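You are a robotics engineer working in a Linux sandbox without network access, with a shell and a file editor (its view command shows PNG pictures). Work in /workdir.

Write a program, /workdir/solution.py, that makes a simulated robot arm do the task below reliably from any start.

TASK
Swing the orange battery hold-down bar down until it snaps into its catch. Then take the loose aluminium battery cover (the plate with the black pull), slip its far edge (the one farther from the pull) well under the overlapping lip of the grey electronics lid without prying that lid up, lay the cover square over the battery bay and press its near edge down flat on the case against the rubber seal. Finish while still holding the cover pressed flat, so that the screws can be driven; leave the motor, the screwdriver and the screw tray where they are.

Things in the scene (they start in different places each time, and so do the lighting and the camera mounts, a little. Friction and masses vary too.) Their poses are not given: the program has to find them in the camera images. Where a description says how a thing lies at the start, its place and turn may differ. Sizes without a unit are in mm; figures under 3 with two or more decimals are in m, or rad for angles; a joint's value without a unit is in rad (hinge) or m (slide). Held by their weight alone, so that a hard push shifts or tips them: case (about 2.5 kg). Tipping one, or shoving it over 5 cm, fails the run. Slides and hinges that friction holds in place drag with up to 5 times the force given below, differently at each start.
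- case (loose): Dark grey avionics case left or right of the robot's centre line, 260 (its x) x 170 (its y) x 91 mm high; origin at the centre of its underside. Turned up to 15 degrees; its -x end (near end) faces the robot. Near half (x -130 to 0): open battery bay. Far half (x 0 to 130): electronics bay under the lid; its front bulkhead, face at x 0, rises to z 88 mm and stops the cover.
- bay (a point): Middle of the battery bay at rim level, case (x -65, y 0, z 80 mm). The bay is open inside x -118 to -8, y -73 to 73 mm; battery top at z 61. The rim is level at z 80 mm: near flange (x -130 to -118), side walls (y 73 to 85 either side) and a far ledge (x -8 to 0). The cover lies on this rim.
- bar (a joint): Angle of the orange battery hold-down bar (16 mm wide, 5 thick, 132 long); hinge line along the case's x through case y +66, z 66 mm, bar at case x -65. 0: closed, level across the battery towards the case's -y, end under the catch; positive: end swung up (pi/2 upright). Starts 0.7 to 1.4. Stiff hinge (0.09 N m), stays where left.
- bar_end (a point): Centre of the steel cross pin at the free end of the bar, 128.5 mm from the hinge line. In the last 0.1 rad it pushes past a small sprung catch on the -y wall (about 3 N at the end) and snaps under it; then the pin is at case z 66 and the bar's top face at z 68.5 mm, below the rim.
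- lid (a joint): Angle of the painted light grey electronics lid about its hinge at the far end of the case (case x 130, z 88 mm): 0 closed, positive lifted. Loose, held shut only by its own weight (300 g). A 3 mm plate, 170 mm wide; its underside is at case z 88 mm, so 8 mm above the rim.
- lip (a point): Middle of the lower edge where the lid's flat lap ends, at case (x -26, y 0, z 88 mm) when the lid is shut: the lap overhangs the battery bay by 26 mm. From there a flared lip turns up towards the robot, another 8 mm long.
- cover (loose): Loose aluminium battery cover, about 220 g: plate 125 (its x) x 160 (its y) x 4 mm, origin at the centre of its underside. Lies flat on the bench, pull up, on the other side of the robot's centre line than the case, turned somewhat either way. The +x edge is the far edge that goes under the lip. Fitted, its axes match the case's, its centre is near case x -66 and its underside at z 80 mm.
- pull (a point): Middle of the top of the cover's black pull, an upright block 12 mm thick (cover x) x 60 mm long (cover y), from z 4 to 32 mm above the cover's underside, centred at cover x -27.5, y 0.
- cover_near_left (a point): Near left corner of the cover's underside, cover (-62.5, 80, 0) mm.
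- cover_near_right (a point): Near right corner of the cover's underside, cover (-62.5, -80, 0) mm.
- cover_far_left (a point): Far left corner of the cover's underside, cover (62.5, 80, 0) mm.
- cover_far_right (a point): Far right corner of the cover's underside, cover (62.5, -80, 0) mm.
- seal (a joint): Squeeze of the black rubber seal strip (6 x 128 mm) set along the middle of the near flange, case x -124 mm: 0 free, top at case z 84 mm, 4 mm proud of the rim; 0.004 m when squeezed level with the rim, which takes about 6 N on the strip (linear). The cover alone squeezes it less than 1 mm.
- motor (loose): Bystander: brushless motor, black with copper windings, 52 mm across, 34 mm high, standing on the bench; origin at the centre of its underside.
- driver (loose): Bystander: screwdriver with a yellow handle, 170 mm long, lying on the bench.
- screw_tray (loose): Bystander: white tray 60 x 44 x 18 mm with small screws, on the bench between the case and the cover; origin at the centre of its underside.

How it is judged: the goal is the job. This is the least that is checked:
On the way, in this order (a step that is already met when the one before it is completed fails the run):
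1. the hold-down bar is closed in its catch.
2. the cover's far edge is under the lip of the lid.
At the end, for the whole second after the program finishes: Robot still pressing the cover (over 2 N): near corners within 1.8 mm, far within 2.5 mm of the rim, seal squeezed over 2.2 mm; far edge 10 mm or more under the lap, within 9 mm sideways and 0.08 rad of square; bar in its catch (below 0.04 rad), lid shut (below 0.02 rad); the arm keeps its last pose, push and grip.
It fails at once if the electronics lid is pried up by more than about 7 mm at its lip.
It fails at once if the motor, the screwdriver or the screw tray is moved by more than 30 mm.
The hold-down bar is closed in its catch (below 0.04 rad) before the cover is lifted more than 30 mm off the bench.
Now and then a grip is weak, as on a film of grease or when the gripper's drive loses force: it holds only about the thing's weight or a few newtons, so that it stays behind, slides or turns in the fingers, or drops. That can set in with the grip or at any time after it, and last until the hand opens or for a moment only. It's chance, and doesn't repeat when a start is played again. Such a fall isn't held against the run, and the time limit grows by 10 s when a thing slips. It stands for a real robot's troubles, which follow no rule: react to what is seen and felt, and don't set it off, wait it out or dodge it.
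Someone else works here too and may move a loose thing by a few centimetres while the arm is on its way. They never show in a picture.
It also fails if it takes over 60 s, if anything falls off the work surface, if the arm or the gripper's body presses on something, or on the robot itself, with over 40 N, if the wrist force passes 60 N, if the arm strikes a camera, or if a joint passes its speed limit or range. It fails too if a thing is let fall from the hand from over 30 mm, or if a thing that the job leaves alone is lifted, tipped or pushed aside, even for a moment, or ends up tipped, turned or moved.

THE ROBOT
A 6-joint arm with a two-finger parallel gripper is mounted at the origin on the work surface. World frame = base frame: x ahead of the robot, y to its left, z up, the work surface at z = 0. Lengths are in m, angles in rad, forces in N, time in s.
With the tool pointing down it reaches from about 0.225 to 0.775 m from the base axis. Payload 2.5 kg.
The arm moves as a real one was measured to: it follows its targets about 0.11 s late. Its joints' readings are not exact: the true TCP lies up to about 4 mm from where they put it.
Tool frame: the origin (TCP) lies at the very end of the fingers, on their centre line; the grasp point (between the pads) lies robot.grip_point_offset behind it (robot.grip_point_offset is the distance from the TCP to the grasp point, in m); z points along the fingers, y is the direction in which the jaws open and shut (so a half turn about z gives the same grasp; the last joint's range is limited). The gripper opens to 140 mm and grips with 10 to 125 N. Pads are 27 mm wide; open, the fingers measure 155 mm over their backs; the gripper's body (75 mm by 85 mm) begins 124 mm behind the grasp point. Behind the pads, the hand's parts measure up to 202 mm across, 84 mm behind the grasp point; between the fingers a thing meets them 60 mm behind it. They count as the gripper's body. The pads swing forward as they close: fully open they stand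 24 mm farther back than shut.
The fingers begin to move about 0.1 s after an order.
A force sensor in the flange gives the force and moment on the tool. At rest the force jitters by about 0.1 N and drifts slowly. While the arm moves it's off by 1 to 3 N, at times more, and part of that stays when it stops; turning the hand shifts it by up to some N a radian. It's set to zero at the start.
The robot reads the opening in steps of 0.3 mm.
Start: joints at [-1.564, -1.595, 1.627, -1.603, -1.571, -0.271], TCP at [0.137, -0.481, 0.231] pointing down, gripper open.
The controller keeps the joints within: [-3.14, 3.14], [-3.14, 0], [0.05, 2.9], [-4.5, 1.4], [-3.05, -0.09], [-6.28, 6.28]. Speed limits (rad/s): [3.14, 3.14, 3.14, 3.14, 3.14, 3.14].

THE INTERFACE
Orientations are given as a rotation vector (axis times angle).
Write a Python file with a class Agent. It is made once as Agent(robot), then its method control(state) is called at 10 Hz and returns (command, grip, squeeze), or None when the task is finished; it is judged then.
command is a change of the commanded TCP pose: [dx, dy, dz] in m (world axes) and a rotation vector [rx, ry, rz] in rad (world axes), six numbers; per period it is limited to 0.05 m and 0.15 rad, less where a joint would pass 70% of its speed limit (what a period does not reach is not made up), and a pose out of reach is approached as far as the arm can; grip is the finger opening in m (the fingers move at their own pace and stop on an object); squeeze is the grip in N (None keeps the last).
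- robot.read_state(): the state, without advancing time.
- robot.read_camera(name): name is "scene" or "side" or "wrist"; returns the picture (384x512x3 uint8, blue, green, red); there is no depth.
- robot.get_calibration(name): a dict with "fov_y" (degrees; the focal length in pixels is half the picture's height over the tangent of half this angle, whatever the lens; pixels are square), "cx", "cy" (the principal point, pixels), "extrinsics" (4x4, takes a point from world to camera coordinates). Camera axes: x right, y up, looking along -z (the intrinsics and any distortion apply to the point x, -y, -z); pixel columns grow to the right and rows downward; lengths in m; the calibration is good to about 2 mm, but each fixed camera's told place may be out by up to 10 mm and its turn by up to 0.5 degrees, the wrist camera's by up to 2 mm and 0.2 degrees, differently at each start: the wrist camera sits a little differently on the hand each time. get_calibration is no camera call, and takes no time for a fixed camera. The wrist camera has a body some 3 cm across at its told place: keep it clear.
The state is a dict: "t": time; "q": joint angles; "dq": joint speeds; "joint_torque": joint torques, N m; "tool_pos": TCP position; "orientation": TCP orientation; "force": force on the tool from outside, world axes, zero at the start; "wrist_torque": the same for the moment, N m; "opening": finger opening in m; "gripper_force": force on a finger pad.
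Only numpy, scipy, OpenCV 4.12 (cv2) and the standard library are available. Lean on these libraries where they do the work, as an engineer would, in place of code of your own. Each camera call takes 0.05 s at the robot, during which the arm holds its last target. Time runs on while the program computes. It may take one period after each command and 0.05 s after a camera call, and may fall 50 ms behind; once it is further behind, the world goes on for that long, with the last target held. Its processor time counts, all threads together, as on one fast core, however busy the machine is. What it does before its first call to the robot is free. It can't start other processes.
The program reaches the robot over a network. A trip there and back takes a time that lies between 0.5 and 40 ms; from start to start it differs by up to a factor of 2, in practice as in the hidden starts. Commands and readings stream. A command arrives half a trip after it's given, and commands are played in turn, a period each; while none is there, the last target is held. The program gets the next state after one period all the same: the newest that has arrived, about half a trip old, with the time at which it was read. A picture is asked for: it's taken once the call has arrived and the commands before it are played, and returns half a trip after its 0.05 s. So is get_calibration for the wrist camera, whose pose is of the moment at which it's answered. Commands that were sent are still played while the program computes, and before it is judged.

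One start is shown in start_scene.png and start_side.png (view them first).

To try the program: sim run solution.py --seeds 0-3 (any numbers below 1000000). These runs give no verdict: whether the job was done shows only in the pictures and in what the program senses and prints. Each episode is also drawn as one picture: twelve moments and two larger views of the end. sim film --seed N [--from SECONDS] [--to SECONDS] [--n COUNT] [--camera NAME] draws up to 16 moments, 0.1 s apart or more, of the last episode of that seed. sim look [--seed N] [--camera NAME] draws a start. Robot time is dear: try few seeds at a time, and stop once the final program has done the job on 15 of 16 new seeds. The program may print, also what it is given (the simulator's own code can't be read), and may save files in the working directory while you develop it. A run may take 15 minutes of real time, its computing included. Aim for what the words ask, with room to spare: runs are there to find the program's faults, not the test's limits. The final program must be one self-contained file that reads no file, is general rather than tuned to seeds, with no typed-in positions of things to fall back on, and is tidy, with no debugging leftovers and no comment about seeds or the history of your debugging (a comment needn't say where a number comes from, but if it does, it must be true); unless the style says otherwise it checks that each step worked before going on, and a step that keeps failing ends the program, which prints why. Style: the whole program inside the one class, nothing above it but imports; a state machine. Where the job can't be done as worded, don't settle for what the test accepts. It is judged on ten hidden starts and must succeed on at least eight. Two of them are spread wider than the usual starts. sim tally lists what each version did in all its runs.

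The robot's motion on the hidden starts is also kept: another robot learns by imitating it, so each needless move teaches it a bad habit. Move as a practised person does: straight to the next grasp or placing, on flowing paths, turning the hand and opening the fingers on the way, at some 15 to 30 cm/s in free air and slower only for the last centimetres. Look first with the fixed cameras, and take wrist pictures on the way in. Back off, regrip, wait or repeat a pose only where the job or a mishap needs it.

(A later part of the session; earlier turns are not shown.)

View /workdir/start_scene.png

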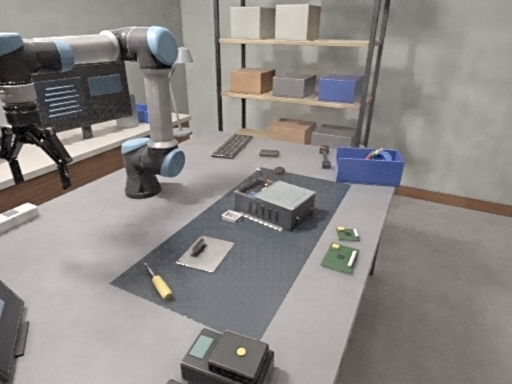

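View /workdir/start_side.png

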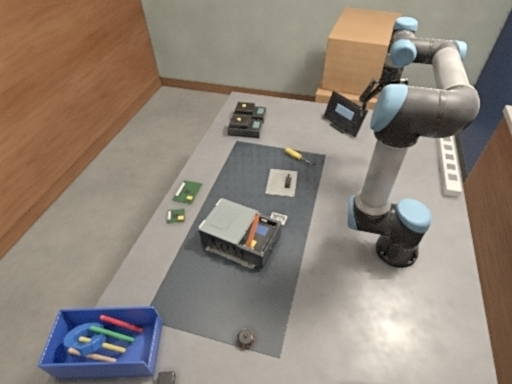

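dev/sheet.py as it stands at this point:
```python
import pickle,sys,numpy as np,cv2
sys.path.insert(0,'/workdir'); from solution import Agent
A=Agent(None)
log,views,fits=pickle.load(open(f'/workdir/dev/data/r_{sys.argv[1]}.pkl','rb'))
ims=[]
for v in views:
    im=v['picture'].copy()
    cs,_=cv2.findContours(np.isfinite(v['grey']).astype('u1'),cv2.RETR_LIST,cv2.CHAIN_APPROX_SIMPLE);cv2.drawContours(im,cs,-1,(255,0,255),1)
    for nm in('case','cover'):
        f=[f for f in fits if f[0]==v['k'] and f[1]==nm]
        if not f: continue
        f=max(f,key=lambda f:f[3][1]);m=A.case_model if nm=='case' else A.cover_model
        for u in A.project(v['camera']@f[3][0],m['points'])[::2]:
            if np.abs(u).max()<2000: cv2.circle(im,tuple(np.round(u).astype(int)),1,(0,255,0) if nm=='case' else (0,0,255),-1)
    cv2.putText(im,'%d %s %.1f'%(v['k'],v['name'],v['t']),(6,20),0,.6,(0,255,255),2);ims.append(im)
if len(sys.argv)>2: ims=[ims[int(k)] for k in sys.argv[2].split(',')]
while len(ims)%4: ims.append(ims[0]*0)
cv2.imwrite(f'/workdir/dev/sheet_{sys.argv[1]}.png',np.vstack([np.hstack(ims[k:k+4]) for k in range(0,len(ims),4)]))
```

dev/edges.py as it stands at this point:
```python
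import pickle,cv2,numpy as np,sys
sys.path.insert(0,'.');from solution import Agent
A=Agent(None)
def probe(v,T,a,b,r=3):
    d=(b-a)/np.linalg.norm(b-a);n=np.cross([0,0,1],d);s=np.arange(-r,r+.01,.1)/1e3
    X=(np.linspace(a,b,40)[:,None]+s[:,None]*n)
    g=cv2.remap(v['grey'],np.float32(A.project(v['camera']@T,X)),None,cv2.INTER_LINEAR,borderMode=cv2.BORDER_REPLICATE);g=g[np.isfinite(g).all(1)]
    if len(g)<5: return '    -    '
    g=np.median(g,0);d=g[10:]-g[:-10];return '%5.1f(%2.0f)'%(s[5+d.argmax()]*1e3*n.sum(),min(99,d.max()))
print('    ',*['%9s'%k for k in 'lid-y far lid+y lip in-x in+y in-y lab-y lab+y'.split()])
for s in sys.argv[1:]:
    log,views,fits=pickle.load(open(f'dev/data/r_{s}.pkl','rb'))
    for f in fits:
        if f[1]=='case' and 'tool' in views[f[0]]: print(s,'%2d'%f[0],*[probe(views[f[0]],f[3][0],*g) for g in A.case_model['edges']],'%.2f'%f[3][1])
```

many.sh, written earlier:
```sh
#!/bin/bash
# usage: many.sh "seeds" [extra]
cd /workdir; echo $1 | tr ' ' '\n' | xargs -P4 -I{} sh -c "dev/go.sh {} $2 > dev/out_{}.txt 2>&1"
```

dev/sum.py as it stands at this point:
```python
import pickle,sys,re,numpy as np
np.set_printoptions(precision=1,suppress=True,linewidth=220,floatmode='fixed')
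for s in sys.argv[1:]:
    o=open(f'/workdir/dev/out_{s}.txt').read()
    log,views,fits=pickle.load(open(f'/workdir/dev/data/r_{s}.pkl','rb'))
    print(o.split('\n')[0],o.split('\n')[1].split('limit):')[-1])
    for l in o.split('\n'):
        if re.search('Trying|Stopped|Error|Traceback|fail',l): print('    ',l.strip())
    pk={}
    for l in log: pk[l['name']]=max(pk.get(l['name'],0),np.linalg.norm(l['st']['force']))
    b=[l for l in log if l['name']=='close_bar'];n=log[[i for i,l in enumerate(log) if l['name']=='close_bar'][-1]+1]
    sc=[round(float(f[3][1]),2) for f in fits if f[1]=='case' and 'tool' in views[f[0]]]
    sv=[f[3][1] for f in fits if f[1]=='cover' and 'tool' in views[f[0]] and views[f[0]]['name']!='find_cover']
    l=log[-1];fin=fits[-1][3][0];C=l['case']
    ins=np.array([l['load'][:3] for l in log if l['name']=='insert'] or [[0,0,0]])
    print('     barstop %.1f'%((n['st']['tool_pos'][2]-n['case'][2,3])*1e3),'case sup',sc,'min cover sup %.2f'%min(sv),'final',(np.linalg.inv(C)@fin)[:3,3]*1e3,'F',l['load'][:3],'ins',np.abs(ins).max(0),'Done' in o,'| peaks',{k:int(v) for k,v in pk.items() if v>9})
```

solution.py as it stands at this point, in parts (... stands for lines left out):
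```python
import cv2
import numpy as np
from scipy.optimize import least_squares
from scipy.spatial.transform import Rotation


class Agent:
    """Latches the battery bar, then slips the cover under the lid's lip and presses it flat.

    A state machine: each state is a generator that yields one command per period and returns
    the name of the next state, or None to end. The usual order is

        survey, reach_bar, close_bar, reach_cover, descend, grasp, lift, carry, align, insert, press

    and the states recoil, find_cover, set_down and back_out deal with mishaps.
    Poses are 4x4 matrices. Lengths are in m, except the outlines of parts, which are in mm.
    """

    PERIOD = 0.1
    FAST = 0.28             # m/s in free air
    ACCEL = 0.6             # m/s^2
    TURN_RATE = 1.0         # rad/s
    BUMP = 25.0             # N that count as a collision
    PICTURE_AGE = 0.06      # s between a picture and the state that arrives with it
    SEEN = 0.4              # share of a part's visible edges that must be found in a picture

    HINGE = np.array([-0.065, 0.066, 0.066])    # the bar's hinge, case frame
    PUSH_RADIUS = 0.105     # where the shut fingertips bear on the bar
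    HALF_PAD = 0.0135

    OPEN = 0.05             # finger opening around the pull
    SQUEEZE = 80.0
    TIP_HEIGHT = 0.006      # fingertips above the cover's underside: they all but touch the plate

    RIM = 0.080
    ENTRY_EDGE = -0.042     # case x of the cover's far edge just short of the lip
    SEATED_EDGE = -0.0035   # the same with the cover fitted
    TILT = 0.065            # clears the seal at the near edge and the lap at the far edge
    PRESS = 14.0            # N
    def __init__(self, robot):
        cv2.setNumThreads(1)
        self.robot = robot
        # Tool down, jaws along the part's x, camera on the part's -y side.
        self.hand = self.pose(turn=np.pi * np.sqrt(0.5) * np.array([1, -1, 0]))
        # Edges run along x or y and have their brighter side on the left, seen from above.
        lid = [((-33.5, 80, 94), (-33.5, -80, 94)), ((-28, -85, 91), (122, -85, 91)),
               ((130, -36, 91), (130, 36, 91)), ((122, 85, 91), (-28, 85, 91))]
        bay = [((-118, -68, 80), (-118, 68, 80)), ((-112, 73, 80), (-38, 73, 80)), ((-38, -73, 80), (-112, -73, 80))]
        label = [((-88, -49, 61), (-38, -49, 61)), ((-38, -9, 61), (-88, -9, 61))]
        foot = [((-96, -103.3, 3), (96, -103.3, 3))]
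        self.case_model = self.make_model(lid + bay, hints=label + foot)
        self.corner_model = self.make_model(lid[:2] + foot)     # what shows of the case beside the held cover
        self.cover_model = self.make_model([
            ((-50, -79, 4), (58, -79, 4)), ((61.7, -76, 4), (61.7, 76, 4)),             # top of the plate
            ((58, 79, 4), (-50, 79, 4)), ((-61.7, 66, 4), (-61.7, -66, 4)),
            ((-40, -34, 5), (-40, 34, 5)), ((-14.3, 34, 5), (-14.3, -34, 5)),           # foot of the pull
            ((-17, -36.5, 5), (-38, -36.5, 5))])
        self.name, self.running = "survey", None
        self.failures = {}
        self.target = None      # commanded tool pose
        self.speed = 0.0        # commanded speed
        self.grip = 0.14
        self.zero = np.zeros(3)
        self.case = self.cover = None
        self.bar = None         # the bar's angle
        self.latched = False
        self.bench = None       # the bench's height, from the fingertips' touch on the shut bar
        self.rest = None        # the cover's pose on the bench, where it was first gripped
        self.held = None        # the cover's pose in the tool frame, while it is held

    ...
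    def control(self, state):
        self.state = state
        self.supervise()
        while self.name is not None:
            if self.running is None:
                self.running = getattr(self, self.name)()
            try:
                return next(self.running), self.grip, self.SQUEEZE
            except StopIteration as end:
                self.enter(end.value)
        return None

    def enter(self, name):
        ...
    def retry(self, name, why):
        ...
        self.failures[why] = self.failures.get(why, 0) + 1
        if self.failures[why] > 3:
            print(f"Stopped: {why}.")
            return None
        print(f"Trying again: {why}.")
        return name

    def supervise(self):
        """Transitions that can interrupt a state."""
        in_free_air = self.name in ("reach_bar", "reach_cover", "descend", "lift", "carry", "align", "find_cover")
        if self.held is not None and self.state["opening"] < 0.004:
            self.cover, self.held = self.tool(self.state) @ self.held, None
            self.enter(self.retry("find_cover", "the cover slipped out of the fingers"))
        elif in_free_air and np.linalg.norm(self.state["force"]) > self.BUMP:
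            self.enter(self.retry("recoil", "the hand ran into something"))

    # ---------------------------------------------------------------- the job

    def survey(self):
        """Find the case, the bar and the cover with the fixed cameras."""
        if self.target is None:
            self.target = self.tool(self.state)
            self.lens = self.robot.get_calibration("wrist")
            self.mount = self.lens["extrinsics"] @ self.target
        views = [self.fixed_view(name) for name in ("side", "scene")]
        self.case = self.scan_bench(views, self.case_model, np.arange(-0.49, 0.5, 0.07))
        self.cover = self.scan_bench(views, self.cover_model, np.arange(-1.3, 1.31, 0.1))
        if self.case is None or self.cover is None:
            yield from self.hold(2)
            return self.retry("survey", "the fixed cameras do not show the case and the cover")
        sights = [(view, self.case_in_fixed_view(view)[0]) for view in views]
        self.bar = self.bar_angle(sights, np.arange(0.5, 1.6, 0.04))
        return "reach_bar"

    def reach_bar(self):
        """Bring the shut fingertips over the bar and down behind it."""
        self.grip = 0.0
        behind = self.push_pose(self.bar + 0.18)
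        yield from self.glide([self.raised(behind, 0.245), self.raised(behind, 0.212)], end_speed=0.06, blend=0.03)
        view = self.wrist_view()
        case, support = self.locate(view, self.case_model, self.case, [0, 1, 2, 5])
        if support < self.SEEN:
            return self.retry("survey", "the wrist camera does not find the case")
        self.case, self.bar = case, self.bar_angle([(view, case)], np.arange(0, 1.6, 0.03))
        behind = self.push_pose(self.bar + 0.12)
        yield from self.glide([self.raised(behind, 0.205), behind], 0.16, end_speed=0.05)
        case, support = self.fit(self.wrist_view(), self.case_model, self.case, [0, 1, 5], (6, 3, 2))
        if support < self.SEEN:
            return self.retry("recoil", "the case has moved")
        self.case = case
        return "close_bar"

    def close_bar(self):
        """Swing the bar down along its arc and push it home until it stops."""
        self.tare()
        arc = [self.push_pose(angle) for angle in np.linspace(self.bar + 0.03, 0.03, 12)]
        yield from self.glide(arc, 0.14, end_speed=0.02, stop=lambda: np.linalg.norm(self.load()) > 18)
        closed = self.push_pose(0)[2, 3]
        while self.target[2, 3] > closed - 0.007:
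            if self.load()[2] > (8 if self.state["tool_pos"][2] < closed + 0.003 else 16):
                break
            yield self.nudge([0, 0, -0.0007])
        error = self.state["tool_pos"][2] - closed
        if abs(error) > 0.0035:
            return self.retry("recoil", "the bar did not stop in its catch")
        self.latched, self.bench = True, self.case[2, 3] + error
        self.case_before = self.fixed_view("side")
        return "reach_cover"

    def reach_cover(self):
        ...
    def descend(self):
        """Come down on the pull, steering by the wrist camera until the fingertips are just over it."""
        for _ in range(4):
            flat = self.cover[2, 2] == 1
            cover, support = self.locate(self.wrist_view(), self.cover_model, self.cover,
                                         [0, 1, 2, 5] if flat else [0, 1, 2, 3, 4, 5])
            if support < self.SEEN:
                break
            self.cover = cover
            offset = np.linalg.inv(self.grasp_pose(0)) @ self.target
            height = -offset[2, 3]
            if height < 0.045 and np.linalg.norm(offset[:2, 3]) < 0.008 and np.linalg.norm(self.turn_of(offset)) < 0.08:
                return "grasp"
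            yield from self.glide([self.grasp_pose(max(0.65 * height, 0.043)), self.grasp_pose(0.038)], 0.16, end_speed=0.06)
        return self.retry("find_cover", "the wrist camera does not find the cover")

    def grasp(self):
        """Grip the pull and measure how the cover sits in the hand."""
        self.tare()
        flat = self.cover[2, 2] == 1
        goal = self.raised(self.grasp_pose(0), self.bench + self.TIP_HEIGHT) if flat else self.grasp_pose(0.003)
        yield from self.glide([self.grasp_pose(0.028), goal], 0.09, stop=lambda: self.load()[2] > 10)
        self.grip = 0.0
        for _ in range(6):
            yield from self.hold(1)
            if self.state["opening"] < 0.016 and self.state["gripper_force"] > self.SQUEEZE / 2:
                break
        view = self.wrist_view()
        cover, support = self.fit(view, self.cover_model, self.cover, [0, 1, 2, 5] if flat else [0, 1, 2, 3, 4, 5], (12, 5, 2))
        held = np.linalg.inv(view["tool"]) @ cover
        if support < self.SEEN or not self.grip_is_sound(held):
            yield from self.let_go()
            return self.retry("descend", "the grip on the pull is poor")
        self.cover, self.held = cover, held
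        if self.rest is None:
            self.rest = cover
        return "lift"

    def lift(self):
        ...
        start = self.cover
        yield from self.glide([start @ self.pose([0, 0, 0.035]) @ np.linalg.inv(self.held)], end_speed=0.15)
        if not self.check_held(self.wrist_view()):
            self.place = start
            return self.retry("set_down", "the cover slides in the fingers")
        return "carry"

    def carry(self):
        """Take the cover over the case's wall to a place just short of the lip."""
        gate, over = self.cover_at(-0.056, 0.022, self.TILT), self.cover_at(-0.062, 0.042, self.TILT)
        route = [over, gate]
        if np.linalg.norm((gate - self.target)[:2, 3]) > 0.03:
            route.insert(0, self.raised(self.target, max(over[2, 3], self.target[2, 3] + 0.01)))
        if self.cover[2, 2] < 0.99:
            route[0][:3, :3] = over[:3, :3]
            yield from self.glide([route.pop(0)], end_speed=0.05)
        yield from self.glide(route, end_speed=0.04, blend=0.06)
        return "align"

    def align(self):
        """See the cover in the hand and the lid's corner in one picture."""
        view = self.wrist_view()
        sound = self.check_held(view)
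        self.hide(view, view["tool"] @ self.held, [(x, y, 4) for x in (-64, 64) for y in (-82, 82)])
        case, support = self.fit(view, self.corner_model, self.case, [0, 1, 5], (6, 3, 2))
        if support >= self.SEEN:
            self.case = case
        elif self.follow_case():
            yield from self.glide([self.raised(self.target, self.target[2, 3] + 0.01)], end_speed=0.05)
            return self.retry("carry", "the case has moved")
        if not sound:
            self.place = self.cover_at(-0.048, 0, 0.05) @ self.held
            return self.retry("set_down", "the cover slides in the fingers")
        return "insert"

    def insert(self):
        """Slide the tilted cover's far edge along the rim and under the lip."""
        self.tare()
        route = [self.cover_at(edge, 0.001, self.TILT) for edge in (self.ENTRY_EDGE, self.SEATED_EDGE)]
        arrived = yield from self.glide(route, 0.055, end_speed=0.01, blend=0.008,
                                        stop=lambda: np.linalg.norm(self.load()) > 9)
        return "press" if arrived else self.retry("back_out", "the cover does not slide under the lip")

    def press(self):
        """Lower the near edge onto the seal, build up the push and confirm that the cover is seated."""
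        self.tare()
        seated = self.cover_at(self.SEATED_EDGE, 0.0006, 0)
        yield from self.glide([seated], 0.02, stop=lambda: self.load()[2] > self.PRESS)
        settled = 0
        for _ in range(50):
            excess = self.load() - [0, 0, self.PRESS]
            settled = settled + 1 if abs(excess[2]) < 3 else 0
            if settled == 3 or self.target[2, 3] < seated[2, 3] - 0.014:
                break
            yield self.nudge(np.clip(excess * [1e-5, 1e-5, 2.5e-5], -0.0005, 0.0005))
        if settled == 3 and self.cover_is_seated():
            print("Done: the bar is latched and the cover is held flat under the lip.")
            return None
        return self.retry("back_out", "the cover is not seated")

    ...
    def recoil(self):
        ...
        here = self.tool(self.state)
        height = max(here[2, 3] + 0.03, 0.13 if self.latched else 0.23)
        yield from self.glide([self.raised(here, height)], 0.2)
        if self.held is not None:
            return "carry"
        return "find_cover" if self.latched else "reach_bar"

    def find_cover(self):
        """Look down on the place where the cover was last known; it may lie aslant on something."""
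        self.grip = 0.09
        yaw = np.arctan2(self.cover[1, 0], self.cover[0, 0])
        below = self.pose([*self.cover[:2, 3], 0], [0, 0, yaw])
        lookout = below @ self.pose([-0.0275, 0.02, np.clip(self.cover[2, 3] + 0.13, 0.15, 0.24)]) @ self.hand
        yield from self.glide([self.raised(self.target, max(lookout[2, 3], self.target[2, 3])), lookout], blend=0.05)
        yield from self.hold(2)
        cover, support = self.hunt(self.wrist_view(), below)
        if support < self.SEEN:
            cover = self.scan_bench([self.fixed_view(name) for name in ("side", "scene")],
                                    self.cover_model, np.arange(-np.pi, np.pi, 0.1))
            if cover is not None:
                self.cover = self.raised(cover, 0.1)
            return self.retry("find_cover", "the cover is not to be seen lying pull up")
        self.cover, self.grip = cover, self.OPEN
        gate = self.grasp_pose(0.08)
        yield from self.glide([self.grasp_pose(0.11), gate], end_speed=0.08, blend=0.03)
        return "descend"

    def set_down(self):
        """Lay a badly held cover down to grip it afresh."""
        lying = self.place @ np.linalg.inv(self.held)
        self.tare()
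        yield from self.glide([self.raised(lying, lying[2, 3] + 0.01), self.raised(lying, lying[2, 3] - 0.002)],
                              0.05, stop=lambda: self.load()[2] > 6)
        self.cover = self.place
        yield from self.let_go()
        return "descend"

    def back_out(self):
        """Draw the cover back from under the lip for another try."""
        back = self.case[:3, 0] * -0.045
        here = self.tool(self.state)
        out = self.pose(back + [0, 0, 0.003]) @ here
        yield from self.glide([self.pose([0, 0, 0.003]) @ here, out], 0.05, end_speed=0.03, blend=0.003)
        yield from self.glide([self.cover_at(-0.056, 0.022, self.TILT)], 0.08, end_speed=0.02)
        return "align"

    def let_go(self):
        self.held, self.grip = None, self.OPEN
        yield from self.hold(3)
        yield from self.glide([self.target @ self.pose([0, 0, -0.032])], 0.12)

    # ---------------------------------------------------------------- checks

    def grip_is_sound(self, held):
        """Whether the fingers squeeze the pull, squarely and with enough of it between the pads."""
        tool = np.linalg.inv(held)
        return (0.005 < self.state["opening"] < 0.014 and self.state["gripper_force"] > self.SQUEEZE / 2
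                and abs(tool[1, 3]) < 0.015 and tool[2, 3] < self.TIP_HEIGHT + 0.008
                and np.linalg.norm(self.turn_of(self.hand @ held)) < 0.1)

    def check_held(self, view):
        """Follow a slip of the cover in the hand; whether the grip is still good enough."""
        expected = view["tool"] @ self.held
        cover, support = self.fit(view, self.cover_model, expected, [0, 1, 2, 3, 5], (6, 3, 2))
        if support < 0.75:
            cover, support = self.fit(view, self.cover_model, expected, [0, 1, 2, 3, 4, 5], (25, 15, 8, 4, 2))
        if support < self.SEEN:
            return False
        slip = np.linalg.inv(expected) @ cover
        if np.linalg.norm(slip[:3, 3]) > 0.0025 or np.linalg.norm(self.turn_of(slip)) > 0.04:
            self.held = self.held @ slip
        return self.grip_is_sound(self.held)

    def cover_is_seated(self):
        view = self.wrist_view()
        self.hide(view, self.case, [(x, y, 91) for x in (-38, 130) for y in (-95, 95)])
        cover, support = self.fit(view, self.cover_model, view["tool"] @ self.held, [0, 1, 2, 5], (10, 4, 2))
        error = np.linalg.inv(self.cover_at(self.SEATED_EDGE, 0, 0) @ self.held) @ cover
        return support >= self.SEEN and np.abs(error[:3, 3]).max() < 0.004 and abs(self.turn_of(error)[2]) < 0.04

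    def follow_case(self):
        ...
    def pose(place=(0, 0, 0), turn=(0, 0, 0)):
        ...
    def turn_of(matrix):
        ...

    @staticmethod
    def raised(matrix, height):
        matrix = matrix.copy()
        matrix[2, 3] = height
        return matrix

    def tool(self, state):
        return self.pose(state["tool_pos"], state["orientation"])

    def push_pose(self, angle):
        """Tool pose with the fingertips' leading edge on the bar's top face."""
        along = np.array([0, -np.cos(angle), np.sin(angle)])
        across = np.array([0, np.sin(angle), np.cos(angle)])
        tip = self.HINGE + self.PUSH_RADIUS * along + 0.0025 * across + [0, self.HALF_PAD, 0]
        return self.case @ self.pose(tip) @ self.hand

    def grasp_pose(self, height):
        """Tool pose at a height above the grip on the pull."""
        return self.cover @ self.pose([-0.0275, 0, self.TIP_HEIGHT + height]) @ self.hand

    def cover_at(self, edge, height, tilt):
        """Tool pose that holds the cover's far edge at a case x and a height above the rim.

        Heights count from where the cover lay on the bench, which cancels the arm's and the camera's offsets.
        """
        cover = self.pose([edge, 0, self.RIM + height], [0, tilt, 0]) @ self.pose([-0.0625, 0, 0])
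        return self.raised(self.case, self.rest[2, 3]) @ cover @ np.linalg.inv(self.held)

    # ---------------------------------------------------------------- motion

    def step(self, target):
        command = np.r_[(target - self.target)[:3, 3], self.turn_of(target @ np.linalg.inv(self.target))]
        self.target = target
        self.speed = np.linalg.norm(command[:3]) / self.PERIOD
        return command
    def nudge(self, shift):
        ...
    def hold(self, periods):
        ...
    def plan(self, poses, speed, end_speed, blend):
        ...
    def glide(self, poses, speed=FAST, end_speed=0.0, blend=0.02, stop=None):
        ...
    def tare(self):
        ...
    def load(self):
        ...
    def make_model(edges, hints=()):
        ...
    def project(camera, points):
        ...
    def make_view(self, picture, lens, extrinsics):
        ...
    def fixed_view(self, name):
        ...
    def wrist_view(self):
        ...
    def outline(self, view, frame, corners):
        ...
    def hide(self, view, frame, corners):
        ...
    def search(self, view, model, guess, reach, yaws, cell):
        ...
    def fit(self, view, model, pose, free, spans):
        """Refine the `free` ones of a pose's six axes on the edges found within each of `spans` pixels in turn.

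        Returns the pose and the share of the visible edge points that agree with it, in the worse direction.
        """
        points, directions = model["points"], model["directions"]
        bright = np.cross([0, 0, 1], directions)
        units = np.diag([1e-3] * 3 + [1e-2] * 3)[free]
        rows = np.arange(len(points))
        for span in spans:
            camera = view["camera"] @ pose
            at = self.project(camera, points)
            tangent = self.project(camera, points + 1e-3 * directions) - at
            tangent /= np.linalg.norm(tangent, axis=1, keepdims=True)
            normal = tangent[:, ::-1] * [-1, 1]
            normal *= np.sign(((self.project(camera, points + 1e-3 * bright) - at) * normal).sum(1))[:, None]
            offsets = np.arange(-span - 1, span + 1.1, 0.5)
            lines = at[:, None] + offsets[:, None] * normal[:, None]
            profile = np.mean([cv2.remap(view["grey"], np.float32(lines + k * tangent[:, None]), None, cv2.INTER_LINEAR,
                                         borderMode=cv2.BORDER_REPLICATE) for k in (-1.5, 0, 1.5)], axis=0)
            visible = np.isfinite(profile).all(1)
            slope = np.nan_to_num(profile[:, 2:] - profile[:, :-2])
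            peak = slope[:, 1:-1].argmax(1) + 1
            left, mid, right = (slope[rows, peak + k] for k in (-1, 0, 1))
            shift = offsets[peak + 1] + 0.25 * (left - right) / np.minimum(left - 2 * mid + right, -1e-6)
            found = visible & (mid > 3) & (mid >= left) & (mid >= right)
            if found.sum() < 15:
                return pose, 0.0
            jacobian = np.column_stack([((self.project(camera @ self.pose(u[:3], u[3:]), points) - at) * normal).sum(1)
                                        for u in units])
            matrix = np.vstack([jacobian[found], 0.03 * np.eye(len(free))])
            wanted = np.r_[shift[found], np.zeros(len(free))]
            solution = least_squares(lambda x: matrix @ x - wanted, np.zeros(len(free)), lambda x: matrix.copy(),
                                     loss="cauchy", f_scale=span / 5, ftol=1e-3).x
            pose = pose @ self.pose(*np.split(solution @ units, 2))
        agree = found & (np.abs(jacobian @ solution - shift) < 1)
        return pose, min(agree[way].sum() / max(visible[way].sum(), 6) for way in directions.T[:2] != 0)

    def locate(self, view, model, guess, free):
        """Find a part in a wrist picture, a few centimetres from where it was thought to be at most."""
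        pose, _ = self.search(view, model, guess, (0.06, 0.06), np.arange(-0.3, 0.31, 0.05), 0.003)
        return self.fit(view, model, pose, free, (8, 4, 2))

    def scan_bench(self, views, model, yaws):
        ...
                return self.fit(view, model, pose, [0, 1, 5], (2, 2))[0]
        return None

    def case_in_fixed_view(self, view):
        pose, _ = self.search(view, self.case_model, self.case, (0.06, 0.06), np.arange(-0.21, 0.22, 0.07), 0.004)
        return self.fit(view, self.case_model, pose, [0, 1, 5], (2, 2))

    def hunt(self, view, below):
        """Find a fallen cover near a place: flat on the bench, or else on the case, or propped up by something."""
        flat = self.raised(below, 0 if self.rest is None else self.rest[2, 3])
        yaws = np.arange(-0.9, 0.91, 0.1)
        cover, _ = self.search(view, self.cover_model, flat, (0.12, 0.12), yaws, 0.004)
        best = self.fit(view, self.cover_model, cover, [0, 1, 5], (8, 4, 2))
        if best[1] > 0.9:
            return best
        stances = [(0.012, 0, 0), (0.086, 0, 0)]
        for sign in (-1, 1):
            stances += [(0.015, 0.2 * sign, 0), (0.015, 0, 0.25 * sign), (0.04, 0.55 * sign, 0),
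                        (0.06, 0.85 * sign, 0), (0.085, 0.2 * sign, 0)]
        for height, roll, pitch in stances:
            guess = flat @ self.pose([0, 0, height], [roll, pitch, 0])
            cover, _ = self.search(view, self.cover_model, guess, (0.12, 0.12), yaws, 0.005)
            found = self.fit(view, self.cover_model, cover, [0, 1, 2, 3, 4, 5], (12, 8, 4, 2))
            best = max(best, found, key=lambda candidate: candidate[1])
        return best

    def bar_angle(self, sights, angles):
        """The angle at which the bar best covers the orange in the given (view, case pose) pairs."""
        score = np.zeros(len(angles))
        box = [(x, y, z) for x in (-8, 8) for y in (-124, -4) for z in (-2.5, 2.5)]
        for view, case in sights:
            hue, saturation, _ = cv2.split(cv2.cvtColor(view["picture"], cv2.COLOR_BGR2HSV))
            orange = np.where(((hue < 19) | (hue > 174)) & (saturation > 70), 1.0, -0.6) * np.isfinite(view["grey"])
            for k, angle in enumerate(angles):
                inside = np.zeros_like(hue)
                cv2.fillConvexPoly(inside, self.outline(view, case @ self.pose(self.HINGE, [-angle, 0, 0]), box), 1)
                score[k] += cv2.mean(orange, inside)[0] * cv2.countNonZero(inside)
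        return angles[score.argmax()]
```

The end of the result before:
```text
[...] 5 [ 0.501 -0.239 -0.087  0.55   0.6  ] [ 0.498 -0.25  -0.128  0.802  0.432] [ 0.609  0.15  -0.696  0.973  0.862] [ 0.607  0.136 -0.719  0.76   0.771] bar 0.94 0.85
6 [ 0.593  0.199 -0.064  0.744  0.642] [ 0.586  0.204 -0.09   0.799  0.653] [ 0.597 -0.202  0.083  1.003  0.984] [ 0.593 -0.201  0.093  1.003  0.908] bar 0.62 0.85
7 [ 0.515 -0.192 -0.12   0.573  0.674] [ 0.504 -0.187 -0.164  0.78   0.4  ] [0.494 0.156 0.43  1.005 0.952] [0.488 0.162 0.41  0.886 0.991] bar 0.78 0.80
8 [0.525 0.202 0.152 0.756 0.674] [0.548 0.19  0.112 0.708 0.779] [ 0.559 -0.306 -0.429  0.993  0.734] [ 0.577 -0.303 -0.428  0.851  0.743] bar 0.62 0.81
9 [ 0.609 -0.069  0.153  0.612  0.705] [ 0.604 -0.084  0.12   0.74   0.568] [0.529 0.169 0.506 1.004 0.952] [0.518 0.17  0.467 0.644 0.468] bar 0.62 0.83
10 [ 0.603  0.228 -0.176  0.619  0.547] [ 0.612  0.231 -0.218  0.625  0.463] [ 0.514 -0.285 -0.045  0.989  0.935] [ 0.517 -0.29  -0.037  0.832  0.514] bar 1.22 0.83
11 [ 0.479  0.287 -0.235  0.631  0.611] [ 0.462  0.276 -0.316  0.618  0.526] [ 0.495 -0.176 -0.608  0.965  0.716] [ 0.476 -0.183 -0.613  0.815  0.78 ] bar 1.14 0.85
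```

```bash
cd /workdir; python3 - <<'E'
s=open('solution.py').read()
def rep(a,b):
    global s
    assert s.count(a)==1,(a,s.count(a)); s=s.replace(a,b)
def between(a,b,new):
    global s
    i=s.index(a);j=s.index(b,i);s=s[:i]+new+s[j:]
rep("and the states recoil, find_cover, set_down and back_out deal with mishaps.","and the states recoil, set_down, regrip, find_cover and back_out deal with mishaps.")
rep('''        self.rest = None        # the cover's pose on the bench, where it was first gripped
''','''        self.flat = True        # whether the cover lies flat on the bench
        self.place = None       # where the cover was last picked up, or is to be laid down
''')
rep('''    HINGE =''','''    PLANAR, LEVEL, FREE = [0, 1, 5], [0, 1, 2, 5], [0, 1, 2, 3, 4, 5]     # axes that a fit may change

    HINGE =''')
between("    def supervise(self):","    # ---------------------------------------------------------------- the job",'''    def supervise(self):
        """Transitions that can interrupt a state."""
        in_free_air = self.name in ("reach_bar", "reach_cover", "descend", "lift", "carry", "find_cover")
        if in_free_air and np.linalg.norm(self.state["force"]) > self.BUMP:
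            self.enter(self.retry("recoil", "the hand ran into something"))
        elif self.held is not None:
            self.cover = self.tool(self.state) @ self.held
            if self.state["opening"] < 0.004:
                stayed = np.linalg.norm((self.cover - self.place)[:3, 3]) < 0.07
                self.held = None
                self.enter(self.retry("regrip" if stayed else "find_cover", "the cover slipped out of the fingers"))
            elif self.state["gripper_force"] < self.SQUEEZE / 2 and self.name in ("lift", "carry"):
                # Once over the case, the rim is the nearest place to lay it down, and align sees to that.
                if abs((np.linalg.inv(self.case) @ self.cover)[1, 3]) > 0.18:
                    self.enter(self.retry("set_down", "the grip has gone weak"))

''')
between("        case, support = self.fit(self.wrist_view(), self.case_model","        self.case = case\n        return \"close_bar\"",'''        case, support = self.locate(self.wrist_view(), self.case_model, self.case, self.PLANAR)
        if np.linalg.norm((case - self.case)[:2, 3]) > 0.006 or support < self.SEEN:
            return self.retry("recoil", "the case has moved")
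''')
rep("closed - 0.007:","closed - 0.008:")
rep("if abs(error) > 0.0035:","if not -0.005 < error < 0.004:")
between("            flat = self.cover[2, 2] == 1\n            cover, support","            offset =",'''            free = self.LEVEL if self.place is None else self.FREE
            cover, support = self.locate(self.wrist_view(), self.cover_model, self.cover, free)
            if support < self.SEEN:
                break
            self.flat = cover[2, 2] > np.cos(0.06) and cover[2, 3] < self.bench + 0.009
            self.cover = self.levelled(cover) if self.flat else cover
''')
between("        flat = self.cover[2, 2] == 1\n        goal","    def carry(self):",'''        goal = self.raised(self.grasp_pose(0), self.bench + self.TIP_HEIGHT) if self.flat else self.grasp_pose(0.002)
        yield from self.glide([self.grasp_pose(0.028), goal], 0.09, stop=lambda: self.load()[2] > 10)
        self.grip = 0.0
        for _ in range(6):
            yield from self.hold(1)
            if self.state["opening"] < 0.016 and self.state["gripper_force"] > self.SQUEEZE / 2:
                break
        self.place = self.cover
        view = self.wrist_view()
        cover, support = self.fit(view, self.cover_model, self.cover, self.LEVEL if self.flat else self.FREE, (12, 5, 2))
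        held = np.linalg.inv(view["tool"]) @ cover
        if support < self.SEEN or not self.grip_is_sound(held):
            return self.retry("regrip", "the grip on the pull is poor")
        if self.flat:
            # The case stands on the same bench; taking its height from here cancels the camera's offset.
            self.case[2, 3] = cover[2, 3]
        else:
            # The pads square the pull up more exactly than the picture can tell.
            pitch = self.turn_of(self.hand @ held)[1]
            held = held @ self.pose(self.PULL, [0, -pitch, 0]) @ self.pose(-self.PULL)
        self.place, self.held = cover, held
        return "lift"

    def lift(self):
        """Raise the cover clear of its support and see that it has come along."""
        yield from self.glide([self.pose(0.035 * self.place[:3, 2]) @ self.target], end_speed=0.15)
        if not self.check_held(self.wrist_view()):
            return self.retry("set_down", "the cover slides in the fingers")
        return "carry"

''')
rep('''        if self.cover[2, 2] < 0.99:
            route[0][:3, :3] = over[:3, :3]
            yield from self.glide([route.pop(0)], end_speed=0.05)
''','''            if self.cover[2, 2] < np.cos(0.15):
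                route[0][:3, :3] = over[:3, :3]
                yield from self.glide([route.pop(0)], end_speed=0.05)
''')
rep('''self.corner_model, self.case, [0, 1, 5], (6, 3, 2))
        if support >= self.SEEN:''','''self.corner_model, self.case, self.PLANAR, (6, 3, 2))
        if support > 0.7:''')
rep('''            yield from self.glide([self.raised(self.target, self.target[2, 3] + 0.01)], end_speed=0.05)
''','')
between("        arrived = yield from","    def press",'''        arrived = yield from self.glide(route, 0.055, end_speed=0.01, blend=0.008,
                                        stop=lambda: np.linalg.norm(self.load()) > 7)
        return "press" if arrived else self.retry("back_out", "the cover does not slide under the lip")

''')
rep("self.SEATED_EDGE, 0.0006, 0)","self.SEATED_EDGE, 0.001, 0)")
between("    def find_cover(self):","    def back_out",'''    def set_down(self):
        """Bring a badly held cover down to just over its place, to be gripped afresh."""
        above = self.pose([0, 0, 0.035]) @ self.place @ np.linalg.inv(self.held)
        if self.target[2, 3] > above[2, 3] + 0.01:
            yield from self.glide([self.raised(above, self.target[2, 3]), above], end_speed=0.05, blend=0.04)
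        self.check_held(self.wrist_view())
        self.tare()
        yield from self.glide([self.pose([0, 0, 0.004]) @ self.place @ np.linalg.inv(self.held)], 0.06,
                              stop=lambda: self.load()[2] > 6)
        return "regrip"

    def regrip(self):
        """Open the hand and bring it back over the pull."""
        self.cover, self.held, self.grip = self.place, None, self.OPEN
        yield from self.hold(3)
        rise = max(self.grasp_pose(0.038)[2, 3] - self.target[2, 3], 0) * self.cover[:3, 2]
        yield from self.glide([self.pose(rise) @ self.target, self.grasp_pose(0.038)], 0.15)
        return "descend"

    def find_cover(self):
        """Look down on the place where the cover was last known; it may lie aslant on something."""
        self.grip = 0.09
        below = self.raised(self.levelled(self.cover), self.bench)
        lookout = below @ self.pose([-0.0275, 0.02, 0.24]) @ self.hand
        yield from self.glide([self.raised(self.target, lookout[2, 3]), lookout], blend=0.08)
        yield from self.hold(2)
        cover, support = self.hunt(self.wrist_view(), below)
        if support < self.SEEN:
            cover = self.scan_bench([self.fixed_view(name) for name in ("side", "scene")],
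                                    self.cover_model, np.arange(-np.pi / 2, np.pi / 2, 0.12))
            if cover is not None:
                self.cover = cover
            return self.retry("find_cover", "the cover is not to be seen lying pull up")
        self.cover, self.grip = cover, self.OPEN
        yield from self.glide([self.grasp_pose(0.12), self.grasp_pose(0.085)], end_speed=0.08, blend=0.03)
        return "descend"

''')
between("    def let_go(self):","    # ---------------------------------------------------------------- checks","")
between("    def grasp_pose","    # ---------------------------------------------------------------- motion",'''    def grasp_pose(self, height):
        """Tool pose at a height above the grip on the pull."""
        return self.cover @ self.pose(self.PULL + [0, 0, self.TIP_HEIGHT + height]) @ self.hand

    def cover_at(self, edge, height, tilt):
        """Tool pose that holds the cover's far edge at a case x and a height above the rim."""
        cover = self.pose([edge, 0, self.RIM + height], [0, tilt, 0]) @ self.pose([-0.0625, 0, 0])
        return self.case @ cover @ np.linalg.inv(self.held)

''')
rep('''    def tool(self, state):''','''    def levelled(self, matrix):
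        return self.pose(matrix[:3, 3], [0, 0, np.arctan2(matrix[1, 0], matrix[0, 0])])

    def tool(self, state):''')
rep("    OPEN = 0.05 ","    PULL = np.array([-0.0275, 0, 0])            # under the middle of the pull, cover frame\n    OPEN = 0.05 ")
rep("self.pose([-0.0275, 0.02, 0.24])","self.pose(self.PULL + [0, 0.02, 0.24])")
between("    def hunt(self","    def bar_angle",'''    def hunt(self, view, below):
        """Find a fallen cover near a place: flat on the bench, or on the case, or propped up by something."""
        stances = [(0, 0, 0), (0.088, 0, 0)]        # height, roll, pitch
        for sign in (-1, 1):
            stances += [(0.012, 0.15 * sign, 0), (0.012, 0, 0.2 * sign), (0.04, 0.55 * sign, 0),
                        (0.06, 0.85 * sign, 0), (0.085, 0.2 * sign, 0)]
        best = (below, 0.0)
        for height, roll, pitch in stances:
            guess = below @ self.pose([0, 0, height], [roll, pitch, 0])
            cover, _ = self.search(view, self.cover_model, guess, (0.12, 0.12), np.arange(-0.9, 0.91, 0.1), 0.004)
            found = self.fit(view, self.cover_model, cover, self.FREE, (12, 8, 4, 2))
            best = max(best, found, key=lambda candidate: candidate[1])
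            if best[1] > 0.9:
                break
        return best

''')
s=s.replace(", [0, 1, 2, 3, 4, 5], (",", self.FREE, (").replace(", [0, 1, 2, 5], (",", self.LEVEL, (").replace("self.case, [0, 1, 2, 5])","self.case, self.LEVEL)").replace(", [0, 1, 5], (",", self.PLANAR, (")
rep("np.arange(-1.3, 1.31, 0.1))","np.arange(-1.2, 1.21, 0.12))")
open('solution.py','w').write(s)
E
grep -n "\[0, 1, " solution.py
python3 - <<'E'
import pickle,numpy as np,sys
sys.path.insert(0,'/workdir');from solution import Agent
np.set_printoptions(precision=2,suppress=True,linewidth=200)
A=Agent(None);rng=np.random.default_rng(0)
for s in range(3,10):
    log,views,fits=pickle.load(open(f'/workdir/dev/data/r_{s}.pkl','rb'))
    F=[f for f in fits if f[1]=='case' and 'tool' in views[f[0]]];T=F[0][3][0];e=[]
    for k in range(30):
        g=T@A.pose([*rng.uniform(-.03,.03,2),0],[0,0,rng.uniform(-.1,.1)])
        p,u=A.locate(views[F[1][0]],A.case_model,g,[0,1,5]);e.append(np.r_[(np.linalg.inv(T)@p)[:2,3]*1e3,-u])
    print(s,np.abs(e).max(0),np.max(e,0)[2])
E
dev/many.sh "10 11 12 13"; python3 dev/sum.py 10 11 12 13
```

```text
27:    PLANAR, LEVEL, FREE = [0, 1, 5], [0, 1, 2, 5], [0, 1, 2, 3, 4, 5]     # axes that a fit may change
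350:        cover, support = self.fit(view, self.cover_model, expected, [0, 1, 2, 3, 5], (6, 3, 2))
3 [0.77 0.03 0.67] -0.6617647058823529
4 [0.39 0.04 0.81] -0.7777777777777778
5 [0.43 0.21 0.69] -0.6901408450704225
6 [0.33 0.53 0.64] -0.6037735849056604
7 [0.5  0.28 0.65] -0.5873015873015873
8 [0.66 0.14 0.65] -0.6507936507936508
9 [0.7  0.6  0.94] -0.9444444444444444
seed 10: stopped at 13.72 s: the program stopped with an error, or used up its computing time (13.72 s, 0.1 s of it while the program computed)  {'wrist_N': 16.01, 'joint_speed': 0.33}
     Traceback (most recent call last):
     TypeError: 'str' object is not an iterator
     barstop 69.4 case sup [0.67, 0.95] min cover sup 0.90 final [-0.7 -0.3  0.0] F [0.2 1.1 0.3] ins [0 0 0] False | peaks {'reach_cover': 10}
seed 11: stopped at 13.48 s: the program stopped with an error, or used up its computing time (13.48 s, 0.11 s of it while the program computed)  {'wrist_N': 18.01, 'joint_speed': 0.39}
     Traceback (most recent call last):
     TypeError: 'str' object is not an iterator
     barstop 69.4 case sup [1.0, 0.97] min cover sup 0.93 final [-0.4  0.3  0.0] F [-0.2 -0.7  0.2] ins [0 0 0] False | peaks {'reach_cover': 14}
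seed 12: stopped at 14.62 s: the program stopped with an error, or used up its computing time (14.62 s, 0.15 s of it while the program computed)  {'wrist_N': 20.0, 'joint_speed': 0.31}
     Traceback (most recent call last):
     TypeError: 'str' object is not an iterator
     Trying again: the case has moved.
     barstop 66.9 case sup [0.68, 0.2, 0.68, 0.63] min cover sup 0.87 final [-0.7  2.0  0.0] F [-0.9 -2.2 -0.7] ins [0 0 0] False | peaks {'reach_cover': 16}
seed 13: stopped at 11.52 s: the program stopped with an error, or used up its computing time (11.52 s, 0.15 s of it while the program computed)  {'wrist_N': 22.38, 'joint_speed': 0.31}; upsets: ['cover was moved 32 mm at 6.2 s']
     Traceback (most recent call last):
     TypeError: 'str' object is not an iterator
     barstop 66.9 case sup [0.95, 0.71] min cover sup 0.93 final [-0.3  0.9  0.0] F [-1.5 -0.5 -1.2] ins [0 0 0] False | peaks {'reach_cover': 19}
```

```bash
cd /workdir; head -22 dev/out_12.txt; python3 dev/sheet.py 12 2,3,4,5; python3 dev/edges.py 12
```

View /workdir/dev/sheet_12.png

```text
seed 12: stopped at 14.62 s: the program stopped with an error, or used up its computing time (14.62 s, 0.15 s of it while the program computed)
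  peaks (forces smoothed over 0.04 s; joint_speed as a share of its limit): {'wrist_N': 20.0, 'joint_speed': 0.31}
  printed:
    Traceback (most recent call last):
      File "/workdir/dev/dbg_12.py", line 649, in control
        try: out=super().control(st)
                 ~~~~~~~~~~~~~~~^^^^
      File "/workdir/dev/dbg_12.py", line 85, in control
        return next(self.running), self.grip, self.SQUEEZE
               ~~~~^^^^^^^^^^^^^^
    TypeError: 'str' object is not an iterator
       0.00 v0 fit case [ 552.6 -291.7    0. ] [ 0.     0.    -0.149] sup 0.60 
       0.00 v0 fit cover [515.7 300.7   0. ] [ 0.     0.    -0.087] sup 0.53 
       0.00 v0 fit case [ 552.6 -291.7    0. ] [ 0.     0.    -0.148] sup 0.60 
       0.00 v1 fit case [ 554.7 -303.4    0. ] [ 0.     0.    -0.171] sup 0.57 
       bar 0.82
    0.00 -> reach_bar
       2.35 v2 fit case [ 5.442e+02 -2.935e+02 -4.000e-01] [ 0.     0.    -0.163] sup 0.68 
       bar 0.81
       3.04 v3 fit case [ 5.475e+02 -2.973e+02 -4.000e-01] [ 0.     0.    -0.206] sup 0.20 
    Trying again: the case has moved.
    3.04 -> recoil
         lid-y       far     lid+y       lip      in-x      in+y      in-y     lab-y     lab+y
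12  2   0.2(63)  -2.5(-0)  -0.0(47)  -0.1(43)  -0.1(10)     -      -0.1(36)  -2.5(12)  -2.5(12)   0.2(71) 0.68
12  3  -2.5(68)  -0.1(95)     -      -0.3( 1)   1.4(20)     -       0.1(35)  -2.1(24)  -2.5(16)   2.5(37) 0.20
12  4   0.0(64)   2.5(-0)  -0.0(46)  -0.3(46)  -0.3( 9)     -      -0.0(36)  -2.5(12)  -2.2(12)  -0.3(72) 0.68
12  5   0.2(73)  -2.2( 0)     -       0.4(51)  -0.3(10)     -      -0.0(42)  -2.5(21)  -2.5( 2)   0.2(76) 0.63
```

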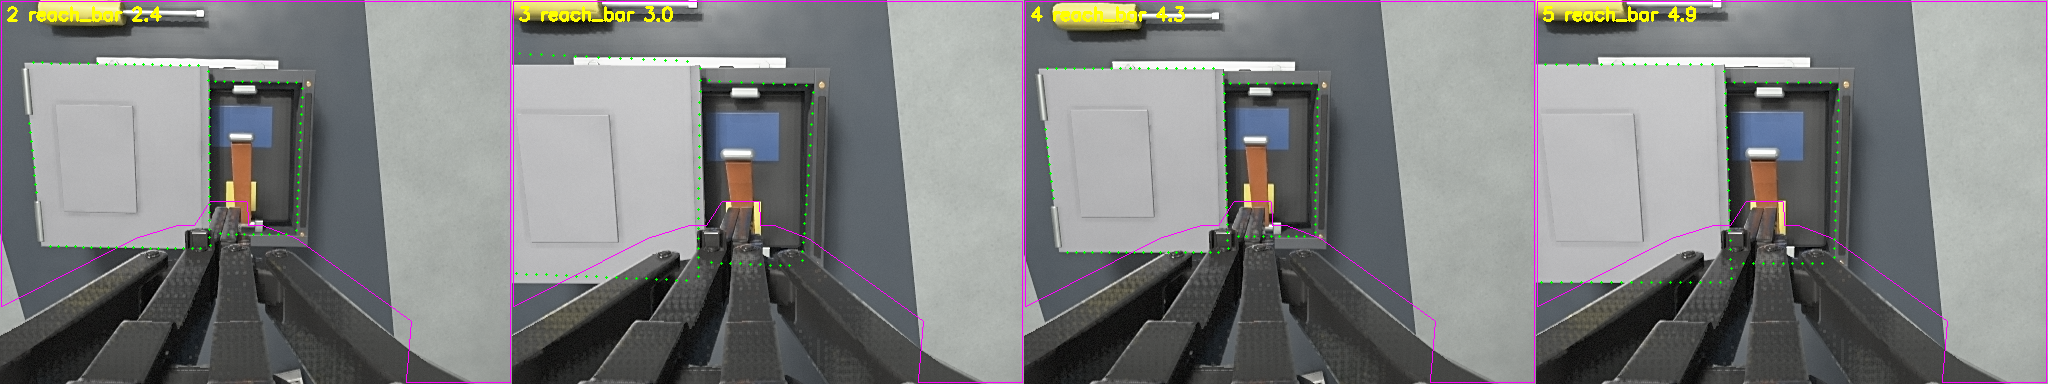

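```bash
cd /workdir; python3 - <<'E'
s=open('solution.py').read()
def rep(a,b):
    global s
    assert s.count(a)==1,(a,s.count(a)); s=s.replace(a,b)
rep('''            peak = slope[:, 1:-1].argmax(1) + 1
            left, mid, right = (slope[rows, peak + k] for k in (-1, 0, 1))
''','''            inner = slope[:, 1:-1]
            clear = (inner >= slope[:, :-2]) & (inner >= slope[:, 2:]) & (inner > 3 + 0.25 * inner.max(1, keepdims=True))
            peak = np.where(clear, np.abs(offsets[2:-2]), np.inf).argmin(1) + 1     # the nearest clear edge
            left, mid, right = (slope[rows, peak + k] for k in (-1, 0, 1))
''')
rep("found = visible & (mid > 3) & (mid >= left) & (mid >= right)","found = visible & clear.any(1)")
rep("self.fit(view, model, pose, free, (8, 4, 2))","self.fit(view, model, pose, free, (6, 3, 2))")
rep('''            if self.running is None:
                self.running = getattr(self, self.name)()
            try:
''','''            self.running = self.running or getattr(self, self.name)()
            if not isinstance(self.running, Generator):
                self.enter(self.running)
                continue
            try:
''')
rep("import cv2\n","from collections.abc import Generator\n\nimport cv2\n")
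rep('''each state is a generator that yields one command per period and returns
    the name of the next state, or None to end. The usual order is''','''each state is a method that yields one command per period, if it moves the arm,
    and returns the name of the next state, or None to end. The usual order is''')
open('solution.py','w').write(s)
E
cat > dev/replay.py <<'E'
import pickle,numpy as np,sys
sys.path.insert(0,'/workdir');from solution import Agent
np.set_printoptions(precision=1,suppress=True,linewidth=250,floatmode='fixed')
A=Agent(None);rng=np.random.default_rng(0)
def pert(r,a): return A.pose([*rng.uniform(-r,r,2),0],[0,0,rng.uniform(-a,a)])
def go(s):
    log,views,fits=pickle.load(open(f'/workdir/dev/data/r_{s}.pkl','rb'));o=[]
    F=[f for f in fits if f[1]=='case' and 'tool' in views[f[0]]];T=F[0][3][0]
    def rec(nm,rs,T):
        e=np.array([np.r_[(np.linalg.inv(T)@p)[:3,3]*1e3] for p,u in rs]);o.append('%s %s %.2f'%(nm,np.abs(e).max(0),min(u for p,u in rs)))
    rec('L1',[A.locate(views[F[0][0]],A.case_model,A.raised(T,0)@pert(.04,.15),A.LEVEL) for k in range(20)],T)
    rec('L2',[A.locate(views[F[1][0]],A.case_model,T@pert(.03,.1),A.PLANAR) for k in range(20)],T)
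    G=[f for f in F if views[f[0]]['name']=='align']
    if G: rec('gate',[A.fit(views[G[0][0]],A.corner_model,T@pert(.0015,.005),A.PLANAR,(6,3,2)) for k in range(10)],T)
    for f in [f for f in fits if views[f[0]]['name']=='descend'][:2]:
        rec('cov',[A.locate(views[f[0]],A.cover_model,A.raised(f[3][0],0)@pert(.04,.2),A.LEVEL) for k in range(10)],f[3][0])
    return s+' '+' | '.join(o)
from multiprocessing import Pool
print('\n'.join(Pool(4).map(go,sys.argv[1:])))
E
python3 dev/replay.py 3 4 5 6 7 8 9 10 11 12 13
```

```text
3 L1 [0.1 0.1 0.1] 0.87 | L2 [0.6 0.0 0.0] 0.69 | gate [1.1 1.2 0.0] 0.72 | cov [0.3 1.1 4.3] 1.00 | cov [0.5 0.8 3.5] 1.00
4 L1 [0.1 0.3 0.2] 0.74 | L2 [0.4 0.0 0.0] 0.82 | gate [0.6 0.3 0.0] 0.98 | cov [0.6 0.7 4.3] 1.00 | cov [0.5 0.9 3.5] 1.00
5 L1 [0.0 0.1 0.1] 0.88 | L2 [0.4 0.2 0.0] 0.69 | gate [0.1 2.0 0.0] 1.00 | cov [0.5 0.8 4.3] 1.00 | cov [0.5 0.8 3.5] 1.00
6 L1 [0.0 0.0 0.0] 0.83 | L2 [0.3 0.5 0.0] 0.60 | gate [0.2 0.2 0.0] 1.00 | cov [0.0 0.0 0.0] 1.00 | cov [0.0 0.0 0.0] 1.00
7 L1 [0.2 0.1 0.3] 0.74 | L2 [0.5 0.4 0.0] 0.65 | gate [0.8 1.6 0.0] 0.55 | cov [0.0 0.0 0.0] 1.00 | cov [0.0 0.0 0.0] 1.00
8 L1 [0.0 0.1 0.1] 0.90 | L2 [0.7 3.9 0.0] 0.34 | gate [0.0 0.5 0.0] 0.95 | cov [0.0 0.0 0.0] 1.00 | cov [0.0 0.0 0.1] 0.72
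9 L1 [0.0 0.1 0.3] 0.93 | L2 [0.7 0.6 0.0] 0.98 | gate [0.6 2.0 0.0] 1.00 | cov [0.0 0.0 0.0] 1.00 | cov [0.0 0.0 0.0] 0.88
10 L1 [0.0 0.0 0.1] 0.67 | L2 [0.0 0.4 0.0] 0.95 | cov [0.0 0.0 0.0] 1.00 | cov [0.0 0.0 0.0] 1.00
11 L1 [0.0 0.0 0.0] 0.97 | L2 [0.3 0.7 0.0] 0.92 | cov [0.0 0.0 0.0] 1.00 | cov [0.0 0.0 0.0] 1.00
12 L1 [0.0 0.0 0.0] 0.67 | L2 [5.0 3.2 0.0] 0.25 | cov [0.0 0.0 0.0] 1.00 | cov [0.0 0.0 0.0] 1.00
13 L1 [0.0 0.0 0.0] 0.98 | L2 [0.8 0.4 0.0] 0.88 | cov [0.0 0.0 0.0] 1.00 | cov [0.0 0.0 0.0] 1.00
```

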